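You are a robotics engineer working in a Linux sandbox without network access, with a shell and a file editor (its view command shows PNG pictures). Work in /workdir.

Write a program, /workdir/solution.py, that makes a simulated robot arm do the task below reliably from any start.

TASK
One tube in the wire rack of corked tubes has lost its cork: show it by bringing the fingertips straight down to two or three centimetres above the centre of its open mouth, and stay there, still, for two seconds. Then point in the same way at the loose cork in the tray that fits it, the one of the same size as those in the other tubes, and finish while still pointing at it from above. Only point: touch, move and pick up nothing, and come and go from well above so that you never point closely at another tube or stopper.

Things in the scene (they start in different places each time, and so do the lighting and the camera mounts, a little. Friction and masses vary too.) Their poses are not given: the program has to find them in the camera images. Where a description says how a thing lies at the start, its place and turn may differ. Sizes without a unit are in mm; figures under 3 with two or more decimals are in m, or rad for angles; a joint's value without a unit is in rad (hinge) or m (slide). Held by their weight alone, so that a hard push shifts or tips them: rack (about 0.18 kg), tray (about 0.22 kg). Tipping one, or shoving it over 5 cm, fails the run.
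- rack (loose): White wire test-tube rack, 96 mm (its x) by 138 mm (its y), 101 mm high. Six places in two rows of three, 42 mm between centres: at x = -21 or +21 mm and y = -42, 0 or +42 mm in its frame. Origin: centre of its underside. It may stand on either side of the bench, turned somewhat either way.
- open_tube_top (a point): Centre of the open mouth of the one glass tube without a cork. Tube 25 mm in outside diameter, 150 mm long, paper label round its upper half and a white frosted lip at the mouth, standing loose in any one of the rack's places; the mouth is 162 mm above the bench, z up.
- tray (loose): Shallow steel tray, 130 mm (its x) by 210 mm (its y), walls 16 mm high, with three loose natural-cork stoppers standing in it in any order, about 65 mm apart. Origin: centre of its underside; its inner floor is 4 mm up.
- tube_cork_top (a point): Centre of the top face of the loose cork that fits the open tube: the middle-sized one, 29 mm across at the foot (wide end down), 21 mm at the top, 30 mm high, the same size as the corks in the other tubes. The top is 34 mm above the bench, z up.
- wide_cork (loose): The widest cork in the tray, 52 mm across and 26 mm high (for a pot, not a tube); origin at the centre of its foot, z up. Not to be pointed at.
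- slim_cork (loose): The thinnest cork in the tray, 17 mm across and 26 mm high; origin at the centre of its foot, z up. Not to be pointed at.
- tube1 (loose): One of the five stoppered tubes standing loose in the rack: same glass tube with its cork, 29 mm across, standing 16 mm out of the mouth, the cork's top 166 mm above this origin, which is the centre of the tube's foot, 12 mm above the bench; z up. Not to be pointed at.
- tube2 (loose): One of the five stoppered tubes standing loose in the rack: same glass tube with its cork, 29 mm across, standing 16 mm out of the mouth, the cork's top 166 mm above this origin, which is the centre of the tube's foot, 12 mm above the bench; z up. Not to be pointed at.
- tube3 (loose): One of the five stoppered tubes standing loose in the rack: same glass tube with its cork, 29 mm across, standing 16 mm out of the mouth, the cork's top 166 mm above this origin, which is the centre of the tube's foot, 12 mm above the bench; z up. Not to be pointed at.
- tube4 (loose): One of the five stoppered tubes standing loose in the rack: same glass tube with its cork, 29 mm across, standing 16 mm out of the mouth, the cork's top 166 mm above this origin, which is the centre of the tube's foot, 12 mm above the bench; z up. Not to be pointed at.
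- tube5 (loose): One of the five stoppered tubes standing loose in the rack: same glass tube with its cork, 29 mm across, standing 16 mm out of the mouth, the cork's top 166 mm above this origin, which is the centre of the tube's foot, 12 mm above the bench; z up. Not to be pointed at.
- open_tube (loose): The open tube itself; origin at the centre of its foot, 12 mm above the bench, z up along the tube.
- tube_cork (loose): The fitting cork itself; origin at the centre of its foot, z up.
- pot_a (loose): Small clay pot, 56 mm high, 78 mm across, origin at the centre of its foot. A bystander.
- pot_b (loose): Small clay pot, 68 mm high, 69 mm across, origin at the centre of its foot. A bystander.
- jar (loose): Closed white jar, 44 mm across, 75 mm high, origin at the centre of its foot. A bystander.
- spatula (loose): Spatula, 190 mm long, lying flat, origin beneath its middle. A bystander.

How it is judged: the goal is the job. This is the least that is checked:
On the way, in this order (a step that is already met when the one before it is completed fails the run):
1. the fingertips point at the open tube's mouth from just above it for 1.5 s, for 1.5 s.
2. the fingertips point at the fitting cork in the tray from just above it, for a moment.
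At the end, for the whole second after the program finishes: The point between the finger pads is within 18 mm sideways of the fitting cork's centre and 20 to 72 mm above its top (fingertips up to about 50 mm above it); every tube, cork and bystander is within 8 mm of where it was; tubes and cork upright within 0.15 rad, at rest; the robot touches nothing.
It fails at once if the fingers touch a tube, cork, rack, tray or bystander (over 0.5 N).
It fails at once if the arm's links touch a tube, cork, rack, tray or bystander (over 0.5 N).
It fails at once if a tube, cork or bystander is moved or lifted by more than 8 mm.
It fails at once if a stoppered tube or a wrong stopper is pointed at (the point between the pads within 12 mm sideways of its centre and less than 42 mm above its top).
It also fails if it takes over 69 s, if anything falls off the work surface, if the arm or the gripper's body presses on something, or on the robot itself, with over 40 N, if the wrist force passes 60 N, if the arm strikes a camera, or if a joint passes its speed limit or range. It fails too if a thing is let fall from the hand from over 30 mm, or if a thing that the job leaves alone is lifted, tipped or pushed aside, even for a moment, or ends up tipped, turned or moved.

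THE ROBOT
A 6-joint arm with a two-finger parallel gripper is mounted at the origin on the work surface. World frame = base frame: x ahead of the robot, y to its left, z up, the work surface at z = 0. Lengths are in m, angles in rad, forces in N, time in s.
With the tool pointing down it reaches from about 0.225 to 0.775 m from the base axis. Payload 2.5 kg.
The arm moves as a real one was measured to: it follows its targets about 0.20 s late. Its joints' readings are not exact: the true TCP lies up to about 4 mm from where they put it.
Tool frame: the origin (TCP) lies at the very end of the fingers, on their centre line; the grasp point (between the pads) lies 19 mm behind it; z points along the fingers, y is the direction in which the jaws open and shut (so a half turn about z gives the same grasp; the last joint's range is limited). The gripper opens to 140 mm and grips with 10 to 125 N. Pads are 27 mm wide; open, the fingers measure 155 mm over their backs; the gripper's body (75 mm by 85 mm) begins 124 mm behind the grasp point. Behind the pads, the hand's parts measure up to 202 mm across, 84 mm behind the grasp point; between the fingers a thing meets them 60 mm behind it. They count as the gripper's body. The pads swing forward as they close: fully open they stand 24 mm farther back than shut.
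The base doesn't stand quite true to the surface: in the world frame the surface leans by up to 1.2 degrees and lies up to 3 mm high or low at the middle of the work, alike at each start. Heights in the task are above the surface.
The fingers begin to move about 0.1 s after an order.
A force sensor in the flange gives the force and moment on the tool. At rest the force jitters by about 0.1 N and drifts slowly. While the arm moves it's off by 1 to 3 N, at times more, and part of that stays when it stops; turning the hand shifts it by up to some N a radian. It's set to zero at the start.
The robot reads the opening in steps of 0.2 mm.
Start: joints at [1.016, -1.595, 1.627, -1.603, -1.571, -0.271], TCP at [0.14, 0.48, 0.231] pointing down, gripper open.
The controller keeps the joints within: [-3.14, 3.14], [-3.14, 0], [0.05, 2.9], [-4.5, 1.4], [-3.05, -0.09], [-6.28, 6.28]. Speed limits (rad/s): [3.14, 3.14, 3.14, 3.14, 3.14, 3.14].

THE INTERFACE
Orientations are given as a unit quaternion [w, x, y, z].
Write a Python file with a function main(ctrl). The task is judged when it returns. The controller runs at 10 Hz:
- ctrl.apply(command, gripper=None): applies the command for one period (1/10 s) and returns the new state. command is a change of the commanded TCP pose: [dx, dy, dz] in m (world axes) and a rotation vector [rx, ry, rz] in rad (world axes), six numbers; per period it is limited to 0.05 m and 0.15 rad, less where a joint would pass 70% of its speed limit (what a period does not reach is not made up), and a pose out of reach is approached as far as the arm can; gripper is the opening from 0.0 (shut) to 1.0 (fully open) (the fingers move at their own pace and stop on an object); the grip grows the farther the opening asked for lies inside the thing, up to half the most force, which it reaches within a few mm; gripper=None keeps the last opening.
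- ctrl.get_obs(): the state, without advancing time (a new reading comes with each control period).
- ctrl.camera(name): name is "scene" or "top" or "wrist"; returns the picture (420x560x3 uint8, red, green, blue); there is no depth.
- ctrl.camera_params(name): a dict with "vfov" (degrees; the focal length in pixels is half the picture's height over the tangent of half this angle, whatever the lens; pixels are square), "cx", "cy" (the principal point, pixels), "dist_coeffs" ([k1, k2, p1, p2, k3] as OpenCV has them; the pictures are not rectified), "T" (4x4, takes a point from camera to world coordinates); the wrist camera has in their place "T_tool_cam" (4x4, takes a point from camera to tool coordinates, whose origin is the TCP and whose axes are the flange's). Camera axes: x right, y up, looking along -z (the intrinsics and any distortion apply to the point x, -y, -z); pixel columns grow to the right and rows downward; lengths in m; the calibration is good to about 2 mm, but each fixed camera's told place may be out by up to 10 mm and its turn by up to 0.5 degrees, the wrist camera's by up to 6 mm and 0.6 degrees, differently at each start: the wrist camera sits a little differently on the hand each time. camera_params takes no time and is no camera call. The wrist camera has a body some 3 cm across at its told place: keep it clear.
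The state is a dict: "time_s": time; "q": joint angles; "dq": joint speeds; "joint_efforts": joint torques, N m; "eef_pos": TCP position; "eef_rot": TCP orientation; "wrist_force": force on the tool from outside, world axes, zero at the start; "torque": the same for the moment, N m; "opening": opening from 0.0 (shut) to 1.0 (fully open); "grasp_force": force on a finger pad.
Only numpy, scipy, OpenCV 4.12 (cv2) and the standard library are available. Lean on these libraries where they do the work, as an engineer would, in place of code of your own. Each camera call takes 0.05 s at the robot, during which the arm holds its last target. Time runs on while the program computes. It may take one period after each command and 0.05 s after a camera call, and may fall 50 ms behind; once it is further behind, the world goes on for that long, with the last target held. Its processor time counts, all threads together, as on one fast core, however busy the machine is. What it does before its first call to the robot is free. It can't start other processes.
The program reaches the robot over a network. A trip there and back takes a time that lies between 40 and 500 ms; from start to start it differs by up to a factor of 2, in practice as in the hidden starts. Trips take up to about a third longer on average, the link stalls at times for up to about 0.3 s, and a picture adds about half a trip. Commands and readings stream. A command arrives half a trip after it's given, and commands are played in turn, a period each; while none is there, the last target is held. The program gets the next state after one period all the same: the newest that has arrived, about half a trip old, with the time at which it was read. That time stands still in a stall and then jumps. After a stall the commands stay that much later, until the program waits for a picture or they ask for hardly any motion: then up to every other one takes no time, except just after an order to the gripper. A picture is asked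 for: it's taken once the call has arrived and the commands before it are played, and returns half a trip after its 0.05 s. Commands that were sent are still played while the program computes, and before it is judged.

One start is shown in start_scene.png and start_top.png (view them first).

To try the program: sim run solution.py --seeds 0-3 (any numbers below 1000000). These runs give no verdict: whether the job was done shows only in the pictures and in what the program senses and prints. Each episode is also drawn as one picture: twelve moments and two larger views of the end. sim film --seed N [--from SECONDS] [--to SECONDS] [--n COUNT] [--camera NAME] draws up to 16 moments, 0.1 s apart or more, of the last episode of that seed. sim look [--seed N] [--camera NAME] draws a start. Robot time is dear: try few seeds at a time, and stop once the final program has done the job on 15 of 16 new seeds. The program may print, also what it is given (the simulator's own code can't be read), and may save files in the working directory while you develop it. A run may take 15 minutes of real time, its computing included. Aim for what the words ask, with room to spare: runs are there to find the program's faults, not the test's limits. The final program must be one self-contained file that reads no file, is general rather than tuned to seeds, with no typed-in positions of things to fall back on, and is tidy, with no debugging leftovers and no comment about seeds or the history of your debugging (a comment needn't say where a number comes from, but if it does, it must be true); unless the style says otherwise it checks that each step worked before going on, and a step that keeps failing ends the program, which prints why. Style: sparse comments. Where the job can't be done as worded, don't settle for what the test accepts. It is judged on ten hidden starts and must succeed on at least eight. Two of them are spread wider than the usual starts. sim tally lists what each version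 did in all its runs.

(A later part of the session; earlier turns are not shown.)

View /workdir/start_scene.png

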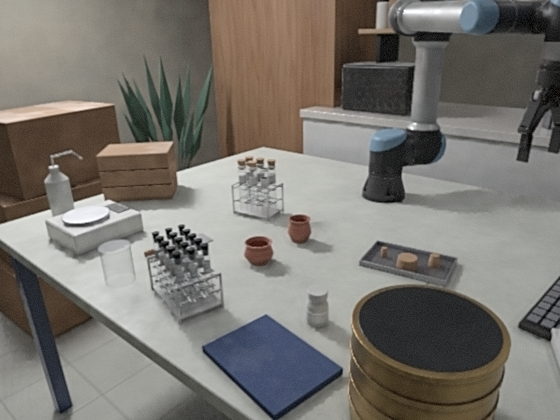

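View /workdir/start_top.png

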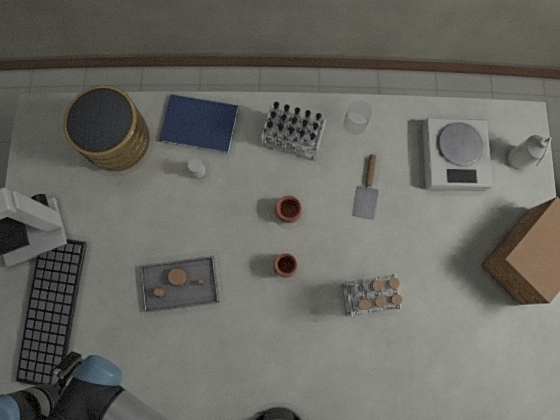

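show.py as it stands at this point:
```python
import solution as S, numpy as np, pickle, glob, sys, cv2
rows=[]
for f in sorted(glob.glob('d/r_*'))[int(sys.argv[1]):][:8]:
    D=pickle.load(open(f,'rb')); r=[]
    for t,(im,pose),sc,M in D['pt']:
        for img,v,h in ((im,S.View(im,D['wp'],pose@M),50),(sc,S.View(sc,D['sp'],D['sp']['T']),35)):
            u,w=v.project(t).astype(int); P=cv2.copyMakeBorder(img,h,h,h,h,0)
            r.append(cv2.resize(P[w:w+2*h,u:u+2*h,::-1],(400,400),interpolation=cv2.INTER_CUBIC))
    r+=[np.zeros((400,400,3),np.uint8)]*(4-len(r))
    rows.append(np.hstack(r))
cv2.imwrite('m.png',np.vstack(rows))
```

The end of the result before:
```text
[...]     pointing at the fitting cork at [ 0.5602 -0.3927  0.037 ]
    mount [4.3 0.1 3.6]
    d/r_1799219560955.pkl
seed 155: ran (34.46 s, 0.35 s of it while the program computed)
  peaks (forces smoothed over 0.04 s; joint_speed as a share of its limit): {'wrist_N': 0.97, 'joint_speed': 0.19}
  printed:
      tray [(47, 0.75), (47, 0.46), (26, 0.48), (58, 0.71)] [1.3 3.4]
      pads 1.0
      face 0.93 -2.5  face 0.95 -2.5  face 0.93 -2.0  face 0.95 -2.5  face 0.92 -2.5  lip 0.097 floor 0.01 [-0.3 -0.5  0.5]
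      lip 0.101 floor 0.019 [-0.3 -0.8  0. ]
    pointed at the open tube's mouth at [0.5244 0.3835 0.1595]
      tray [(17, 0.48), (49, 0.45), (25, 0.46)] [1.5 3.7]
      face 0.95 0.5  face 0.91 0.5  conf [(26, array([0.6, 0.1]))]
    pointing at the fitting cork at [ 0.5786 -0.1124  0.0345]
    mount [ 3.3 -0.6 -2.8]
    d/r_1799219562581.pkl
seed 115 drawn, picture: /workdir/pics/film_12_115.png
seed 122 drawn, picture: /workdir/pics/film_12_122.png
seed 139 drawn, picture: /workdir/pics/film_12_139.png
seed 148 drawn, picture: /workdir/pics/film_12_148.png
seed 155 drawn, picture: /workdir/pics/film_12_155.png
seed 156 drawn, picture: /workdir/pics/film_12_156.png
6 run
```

```bash
cd /workdir; python3 show.py 2; sim film --seed 155 --from 2 --to 18 --n 12 --camera top
```

View /workdir/m.png

View /workdir/pics/film_12_139.png

```text
picture: /workdir/pics/part_0_155.png
```

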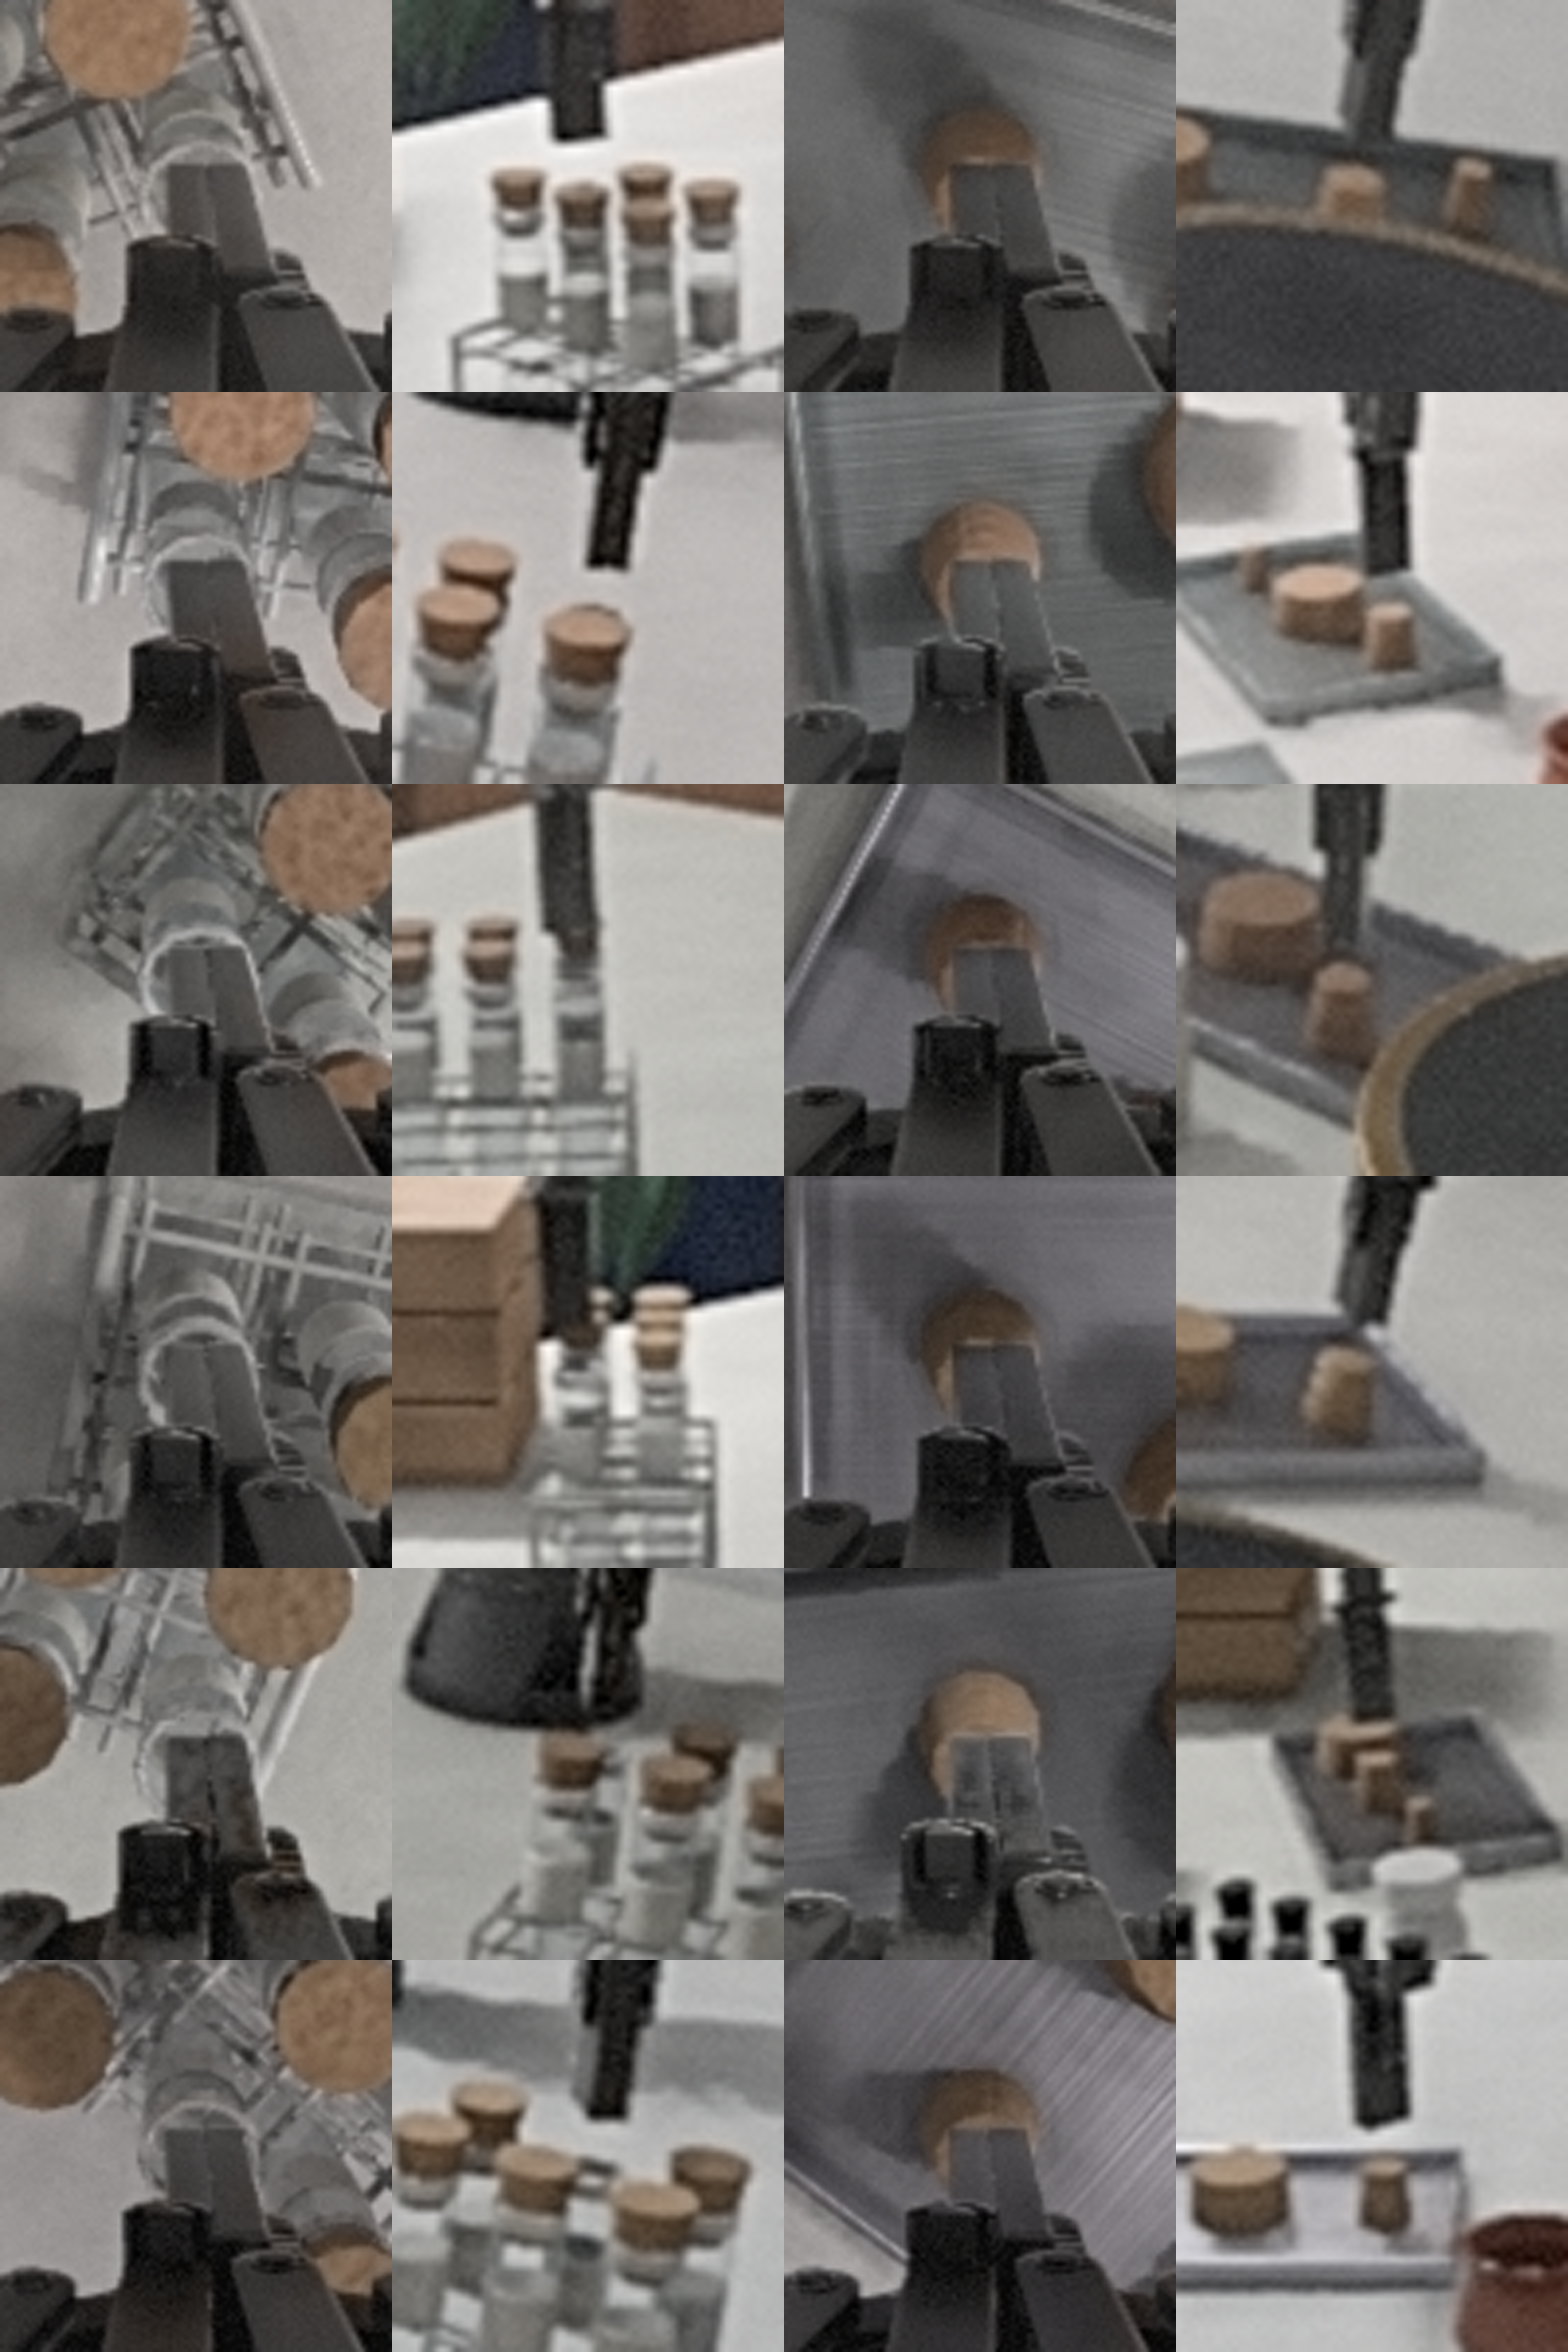

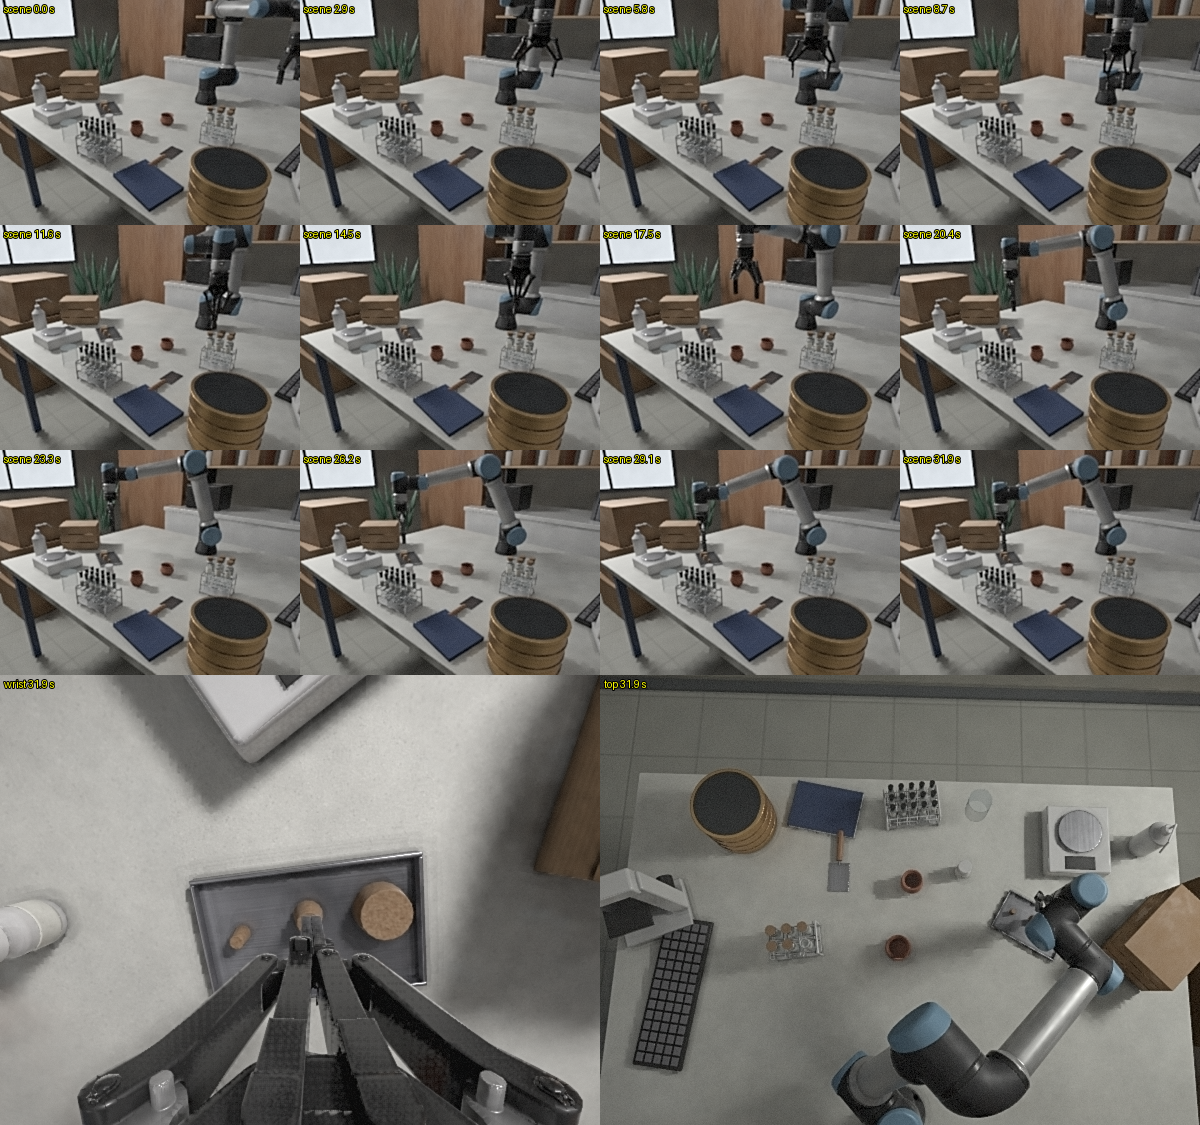

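View /workdir/pics/part_0_155.png

```bash
cd /workdir; cat solution.py; python3 -m pyflakes solution.py
```

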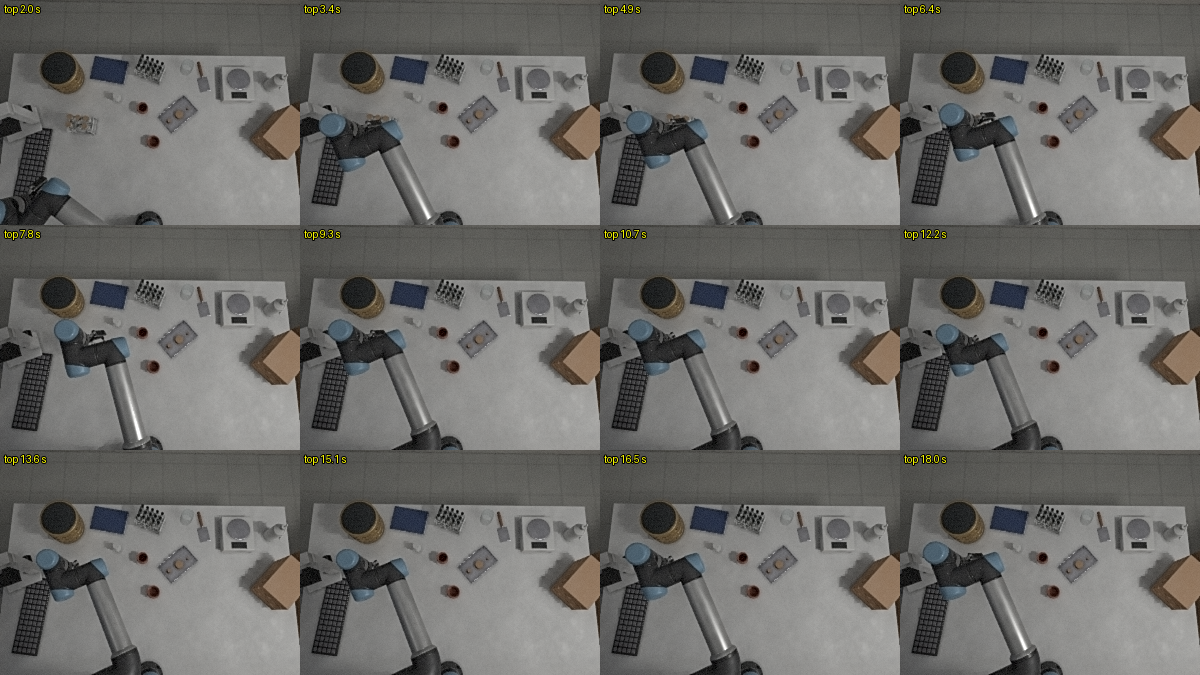

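```text
"""Point at the mouth of the uncorked tube, then at the loose cork that fits it.

The top camera gives rough places. The wrist camera, its mounting corrected against the
finger pads that it sees, then triangulates each target from several views.
"""
import itertools
from collections import namedtuple

import cv2
import numpy as np
from scipy import ndimage
from scipy.optimize import least_squares, minimize
from scipy.spatial.transform import Rotation

PITCH = 0.042
PLACES = PITCH * np.array([(x, y) for x in (-0.5, 0.5) for y in (-1, 0, 1)])
MOUTH_Z, STOPPER_Z, CORK_Z = 0.162, 0.178, 0.034
LIP_RADIUS = 0.012
WIDE_CORK_Z, CORK_HEIGHT, CORK_SPACING = 0.030, 0.030, 0.065
CORK_REDNESS = 0.52
PAD_HALF_WIDTH, PAD_THICKNESS, PAD_OPEN_Y, PAD_OPEN_Z = 0.0135, 0.0075, 0.070, -0.024

PERIOD = 0.1
TRAVEL_Z = 0.28
RACK_VIEW_Z, TRAY_VIEW_Z = 0.265, 0.16
VIEW_SETBACKS = 0.075, 0.065, 0.09  # used in turn, so that a repeated survey gets new views
VIEW_SPREAD = 0.06
HOVER_GAP, POINT_GAP = 0.085, 0.025
POINT_TIME = 2.3
ATTEMPTS = 3

Blob = namedtuple("Blob", "pixel position size redness")


class Failure(Exception):
    pass


def retry(step, *args):
    for _ in range(ATTEMPTS):
        try:
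            return step(*args)
        except Failure as error:
            print(f"{step.__name__}: {error}")
    raise Failure(f"{step.__name__} failed {ATTEMPTS} times")


class View:
    """A picture and the pose of the camera that took it."""

    def __init__(self, image, params, pose):
        self.image = image
        f = image.shape[0] / 2 / np.tan(np.radians(params["vfov"]) / 2)
        self.K = np.array([[f, 0, params["cx"]], [0, f, params["cy"]], [0, 0, 1]])
        self.dist = np.asarray(params["dist_coeffs"], float)
        self.R = np.asarray(pose)[:3, :3] @ np.diag([1.0, -1.0, -1.0])
        self.origin = np.asarray(pose)[:3, 3]

    def project(self, points):
        local = (np.reshape(points, (-1, 3)) - self.origin) @ self.R
        pixels = cv2.projectPoints(local, np.zeros(3), np.zeros(3), self.K, self.dist)[0]
        return pixels.reshape(*np.shape(points)[:-1], 2)

    def on_plane(self, pixel, z):
        xy = cv2.undistortPoints(np.reshape(pixel, (1, 1, 2)).astype(float), self.K, self.dist)
        ray = self.R @ np.append(xy, 1.0)
        return self.origin + ray * (z - self.origin[2]) / ray[2]

    def pixel_size(self, point):
        return (point - self.origin) @ self.R[:, 2] / self.K[0, 0]


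def sample(image, pixels):
    return ndimage.map_coordinates(image, [pixels[..., 1], pixels[..., 0]], order=1, mode="nearest")


def grey(image):
    return cv2.cvtColor(image, cv2.COLOR_RGB2GRAY).astype(np.float32)


def circle(radius, z=0.0, count=36):
    angles = np.linspace(0, 2 * np.pi, count, endpoint=False)
    return np.c_[radius * np.cos(angles), radius * np.sin(angles), np.full(count, z)]


def cork_blobs(view, z, near, within):
    """Round, warm-coloured patches, placed and sized as if they lay at height z."""
    log = np.log(cv2.GaussianBlur(view.image.astype(np.float32), (0, 0), 0.8) + 4)
    log -= np.median(log[::4, ::4].reshape(-1, 3), axis=0)
    warm, red = log[..., 0] - log[..., 2], log[..., 0] - log[..., 1]
    scale = view.pixel_size(np.append(near, z))
    smooth = cv2.GaussianBlur(warm, (0, 0), 0.005 / scale)
    peaks = (smooth == ndimage.maximum_filter(smooth, int(0.028 / scale))) & (smooth > 0.15)
    reach = int(0.06 / scale)
    blobs = []
    for v, u in np.argwhere(peaks):
        if np.linalg.norm(view.on_plane((u, v), z)[:2] - near) > within:
            continue
        u0, v0 = max(u - reach, 0), max(v - reach, 0)
        window = np.s_[v0:v + reach + 1, u0:u + reach + 1]
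        labels, _ = ndimage.label(warm[window] > 0.55 * smooth[v, u])
        mask = labels == labels[v - v0, u - u0]
        if mask.sum() < 6 or mask[[0, -1]].any() or mask[:, [0, -1]].any():
            continue
        points = np.argwhere(mask)[:, ::-1]
        minor, major = np.linalg.eigvalsh(np.cov(points.T))
        pixel = points.mean(axis=0) + (u0, v0)
        if major > 3 * minor or any(np.linalg.norm(pixel - b.pixel) < 4 for b in blobs):
            continue
        position = view.on_plane(pixel, z)
        size = 2 * np.sqrt(mask.sum() / np.pi) * view.pixel_size(position)
        redness = red[window][mask].mean() / warm[window][mask].mean()
        blobs.append(Blob(pixel, position[:2], size, redness))
    return blobs


def match_rack(blobs):
    """The stoppers that best fill the rack's grid, its centre and the places left over."""
    blobs = [b for b in blobs if 0.018 < b.size < 0.038]
    xy = np.array([b.position for b in blobs])
    fits = []
    for a, b in itertools.permutations(xy, 2):
        length = np.linalg.norm(b - a)
        if abs(length - 2 * PITCH) > 0.015 and abs(length - PITCH) > 0.01:
            continue
        along = (b - a) / length
        grid = a + (PLACES - PLACES[0]) @ np.array([(along[1], -along[0]), along])
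        gaps = np.linalg.norm(grid[:, None] - xy, axis=2)
        filled = gaps.min(axis=1) < 0.013
        if filled.sum() in (4, 5):
            used = gaps.argmin(axis=1)[filled]
            grid += (xy[used] - grid[filled]).mean(axis=0)
            fits.append((-filled.sum(), np.linalg.norm(xy[used] - grid[filled]), used, grid, filled))
    if not fits:
        raise Failure("no rack of stoppered tubes in sight")
    _, _, used, grid, filled = min(fits, key=lambda fit: fit[:2])
    return [blobs[i] for i in used], grid.mean(axis=0), grid[~filled]


def match_tray(blobs):
    """The wide cork and the middle-sized one; the slim one is too faint to count on."""
    def misfit(pair):
        wide, middle = pair
        gap = np.linalg.norm(wide.position - middle.position)
        return np.linalg.norm([min(abs(gap - CORK_SPACING), abs(gap - 2 * CORK_SPACING)) / 0.015,
                               (wide.size - 0.049) / 0.005, (middle.size - 0.028) / 0.003,
                               (wide.redness - CORK_REDNESS) / 0.08, (middle.redness - CORK_REDNESS) / 0.08])

    pair = min(itertools.permutations(blobs, 2), key=misfit, default=None)
    if pair is None or misfit(pair) > 5:
        raise Failure("no tray of corks in sight")
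    return pair


def find_roughly(ctrl):
    """Where the rack and the loose corks stand, from the top camera."""
    params = ctrl.camera_params("top")
    view = View(ctrl.camera("top"), params, params["T"])
    workspace = np.zeros(2), 0.85
    stoppers, rack, _ = match_rack(cork_blobs(view, STOPPER_Z, *workspace))
    loose = [b for b in cork_blobs(view, CORK_Z, *workspace)
             if all(np.linalg.norm(b.pixel - s.pixel) > 4 for s in stoppers)]
    return rack, np.mean([b.position for b in match_tray(loose)], axis=0)


def pad_edges():
    """Points on the outline of the open pads, and points just outside it (tool frame)."""
    w, y, z, back = PAD_HALF_WIDTH, PAD_OPEN_Y, PAD_OPEN_Z, PAD_OPEN_Z - 0.03
    outer = y + PAD_THICKNESS
    edges = [((-w, y, back), (-w, y, z), (-1, 0, 0), 12), ((-w, y, z), (w, y, z), (0, -1, 0), 18),
             ((w, y, z), (w, outer, z), (1, 0, 0), 6), ((w, outer, z), (w, outer, back), (1, 0, 0), 12)]
    points = np.vstack([np.linspace(a, b, n + 4)[2:-2] for a, b, _, n in edges])
    along = np.vstack([np.tile(np.subtract(b, a), (n, 1)) for a, b, _, n in edges])
    outward = np.vstack([np.tile(out, (n, 1)) for _, _, out, n in edges])
    return [np.vstack([part, part * (1, -1, 1)]) for part in (points, along, outward)]


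def calibrate_mount(images, params):
    """The wrist camera's pose on the hand, fitted so that the pads appear where they are."""
    # The pads are dark and stay put while the background changes.
    image = cv2.GaussianBlur(np.max([grey(i) for i in images], axis=0), (0, 0), 0.6)
    told = np.asarray(params["T_tool_cam"], float)
    points, along, outward = pad_edges()

    def mount(change):
        pose = told.copy()
        pose[:3, 3] += change[:3]
        pose[:3, :3] = Rotation.from_rotvec(change[3:]).as_matrix() @ told[:3, :3]
        return pose

    view = View(image, params, told)
    pixels = view.project(points)
    normals = (view.project(points + 0.01 * along) - pixels)[:, ::-1] * (1, -1)
    normals /= np.linalg.norm(normals, axis=1, keepdims=True)
    normals *= np.sign(np.sum(normals * (view.project(points + 0.001 * outward) - pixels), axis=1))[:, None]

    def contrast(at, reach):
        return sample(image, at + reach * normals) - sample(image, at - reach * normals)

    shifts = np.array(list(itertools.product(range(-20, 21), repeat=2)))
    pixels = pixels + shifts[contrast(pixels + shifts[:, None], 2.5).mean(axis=1).argmax()]
    offsets = np.arange(-5, 5.01, 0.1)
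    profile = contrast(pixels + offsets[:, None, None] * normals, 1.0)
    found = pixels + offsets[profile.argmax(axis=0), None] * normals

    def misses(change):
        return np.sum((View(image, params, mount(change)).project(points) - found) * normals, axis=1)

    prior = np.repeat([0.004, 0.005], 3)
    fit = least_squares(lambda x: np.append(misses(x * prior), x), np.zeros(6), loss="soft_l1", f_scale=1.5)
    change = fit.x * prior
    if np.mean(np.abs(misses(change)) < 2.5) < 0.75 or np.linalg.norm(change[:3]) > 0.015:
        raise Failure("the finger pads are not clearly seen")
    return mount(change)


def bench_height(views, faces):
    """The bench's height under flat cork tops (xy, height, radius), found where their grain lines up."""
    images = [cv2.GaussianBlur(g, (0, 0), 0.7) - cv2.GaussianBlur(g, (0, 0), 2.0)
              for g in (grey(view.image) for view in views)]
    levels = np.arange(-0.02, 0.02, 0.0005)
    found = []
    for xy, height, radius in faces:
        disc = np.vstack([circle(r) for r in np.linspace(0.2, 1, 12) * radius])
        pixel = views[0].project(np.append(xy, height))
        patches = np.array([views[0].on_plane(pixel, height + level) + disc for level in levels])
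        grain = np.stack([sample(i, v.project(patches)) for i, v in zip(images, views)], axis=1)
        match = [np.corrcoef(g)[np.triu_indices(len(views), 1)].mean() for g in grain]
        if max(match) > 0.55:
            found.append(levels[np.argmax(match)])
    if not found or np.median(np.abs(found - np.median(found))) > 0.003:
        raise Failure("the views disagree about the corks' height")
    return np.median(found)


def find_lip(views, guess, side, height):
    """Centre of the thin bright ring that all the views show near the guess."""
    images = [np.log(cv2.GaussianBlur(grey(v.image), (0, 0), 0.6) + 10) for v in views]
    rings = np.array([circle(LIP_RADIUS + d) for d in (-0.002, 0, 0.002)])

    def brightness(centres):
        total = 0
        for view, image in zip(views, images):
            pixels = view.project(centres)[..., None, None, :] + view.project(guess + rings) - view.project(guess)
            inner, lip, outer = np.moveaxis(sample(image, pixels), -2, 0)
            total += np.clip(lip - (inner + outer) / 2, -0.15, 0.15).mean(axis=-1)
        return total / len(views)

    across, up = np.arange(-side, side + 1e-6, 0.001), np.arange(-height, height + 1e-6, 0.002)
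    centres = guess + np.array(list(itertools.product(across, across, up)))
    best = centres[brightness(centres).argmax()]
    free = np.eye(3)[:3 if height else 2] * 0.001
    simplex = np.vstack([np.zeros(len(free)), np.eye(len(free))])
    fit = minimize(lambda x: -brightness(best + x @ free), simplex[0], method="Nelder-Mead",
                   options={"initial_simplex": simplex, "xatol": 0.05})
    if -fit.fun < 0.04:
        raise Failure("no lip of an open tube at the rack's uncorked place")
    return best + fit.x @ free


def locate_mouth(views, rack):
    # In any one view a stopper may merge with a pot or a handle behind it.
    for first, view in enumerate(views):
        stoppers, _, vacant = match_rack(cork_blobs(view, STOPPER_Z, rack, 0.14))
        if len(vacant) == 1:
            break
    else:
        raise Failure("no view shows all five stoppers")
    bench = bench_height(views[first:] + views[:first], [(b.position, STOPPER_Z, 0.010) for b in stoppers])
    guess = np.append(vacant, bench + MOUTH_Z)
    return np.append(find_lip(views, guess, 0.009, 0.004)[:2], guess[2])


def locate_cork(views, tray):
    wide, middle = match_tray(cork_blobs(views[0], CORK_Z - CORK_HEIGHT / 2, tray, 0.14))
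    if middle.size < 0.0225:
        raise Failure("no cork of the fitting size in sight")
    bench = bench_height(views, [(wide.position, WIDE_CORK_Z, 0.016), (middle.position, CORK_Z, 0.007)])
    xy = views[0].on_plane(middle.pixel, bench + CORK_Z - CORK_HEIGHT / 2)[:2]
    return np.append(xy, bench + CORK_Z)


def confirm_mouth(view, mouth):
    if np.linalg.norm(find_lip([view], mouth, 0.005, 0) - mouth) > 0.004:
        raise Failure("the mouth is not under the fingers")


def confirm_cork(view, top):
    blobs = cork_blobs(view, top[2] - CORK_HEIGHT / 2, top[:2], 0.03)
    if not any(0.0225 < b.size < 0.038 and np.linalg.norm(b.position - top[:2]) < 0.005 for b in blobs):
        raise Failure("the fitting cork is not under the fingers")


def bearing(point):
    return np.arctan2(point[1], point[0])


class Robot:
    def __init__(self, ctrl):
        self.ctrl = ctrl
        self.params = ctrl.camera_params("wrist")
        self.mount = None
        self.setbacks = itertools.cycle(VIEW_SETBACKS)
        self.position, self.rotation = self.reading()

    def reading(self):
        obs = self.ctrl.get_obs()
        return np.array(obs["eef_pos"]), Rotation.from_quat(np.roll(obs["eef_rot"], -1))

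    def wait(self, seconds, done=lambda obs: False, gripper=None):
        """Hold still for that long, or until done; tells whether done came true."""
        obs = self.ctrl.apply(np.zeros(6), gripper)
        end = obs["time_s"] + seconds
        while obs["time_s"] < end and not done(obs):
            obs = self.ctrl.apply(np.zeros(6))
        return done(obs)

    def set_fingers(self, opening):
        if not self.wait(3.0, lambda obs: abs(obs["opening"] - opening) < 0.01, opening):
            raise Failure("the fingers did not reach their opening")

    def glide(self, goal, yaw, speed):
        """Move smoothly round the base, hand pointing down."""
        start, end = (np.array([np.hypot(*p[:2]), bearing(p), p[2]]) for p in (self.position, goal))
        first = self.rotation
        turn = (Rotation.from_euler("xz", [np.pi, yaw]) * first.inv()).as_rotvec()
        duration = max(np.linalg.norm(goal - self.position) / speed,
                       np.linalg.norm(turn) / 0.7, abs(end[1] - start[1]) / 0.7)
        count = int(duration / PERIOD) + 4
        for t in np.arange(1, count + 1) / count:
            share = t * t * (3 - 2 * t)
            radius, angle, z = start + share * (end - start)
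            position = np.array([radius * np.cos(angle), radius * np.sin(angle), z])
            rotation = Rotation.from_rotvec(share * turn) * first
            self.ctrl.apply(np.append(position - self.position, (rotation * self.rotation.inv()).as_rotvec()))
            self.position, self.rotation = position, rotation

    def move(self, xy, z, yaw, speed=0.28, tolerance=0.0005):
        goal = np.append(xy, z)
        for _ in range(ATTEMPTS):
            self.glide(goal, yaw, speed)
            if self.wait(2.5, lambda obs: np.linalg.norm(obs["eef_pos"] - goal) < tolerance):
                return
            self.position, self.rotation = self.reading()
        raise Failure(f"cannot reach {goal.round(3)}")

    def rise(self):
        xy = self.position[:2]
        self.move(xy, TRAVEL_Z, bearing(xy), speed=0.2, tolerance=0.02)

    def snap(self):
        image = self.ctrl.camera("wrist")
        self.ctrl.apply(np.zeros(6))
        position, rotation = self.reading()
        pose = np.eye(4)
        pose[:3, :3], pose[:3, 3] = rotation.as_matrix(), position
        return image, pose

    def survey(self, centre, z):
        """Three views with the camera over the centre and to either side of it."""
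        yaw = bearing(centre)
        out, side = np.array([np.cos(yaw), np.sin(yaw)]), np.array([-np.sin(yaw), np.cos(yaw)])
        middle = centre - next(self.setbacks) * out
        spots = [middle + offset * side for offset in (VIEW_SPREAD, 0.0, -VIEW_SPREAD)]
        self.rise()
        self.move(spots[0], TRAVEL_Z, yaw, tolerance=0.02)
        shots = []
        for spot in spots:
            self.move(spot, z, yaw)
            shots.append(self.snap())
        if self.mount is None:
            self.mount = calibrate_mount([image for image, _ in shots], self.params)
        return [View(shots[i][0], self.params, shots[i][1] @ self.mount) for i in (1, 0, 2)]

    def hover_over(self, locate, confirm, centre, view_z):
        """Find the target and stop well above it, having seen it there."""
        target = locate(self.survey(centre, view_z), centre)
        self.move(target[:2], target[2] + HOVER_GAP, bearing(target))
        image, pose = self.snap()
        confirm(View(image, self.params, pose @ self.mount), target)
        return target

    def point_at(self, target):
        self.set_fingers(0.0)
        self.move(target[:2], target[2] + POINT_GAP, bearing(target), speed=0.06)
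        self.wait(POINT_TIME)


def main(ctrl):
    robot = Robot(ctrl)
    try:
        rack, tray = retry(find_roughly, ctrl)
        mouth = retry(robot.hover_over, locate_mouth, confirm_mouth, rack, RACK_VIEW_Z)
        robot.point_at(mouth)
        print("pointed at the open tube's mouth at", mouth.round(4))
        robot.rise()
        robot.set_fingers(1.0)
        cork = retry(robot.hover_over, locate_cork, confirm_cork, tray, TRAY_VIEW_Z)
        robot.point_at(cork)
        print("pointing at the fitting cork at", cork.round(4))
    except Failure as error:
        print("stopped:", error)
```

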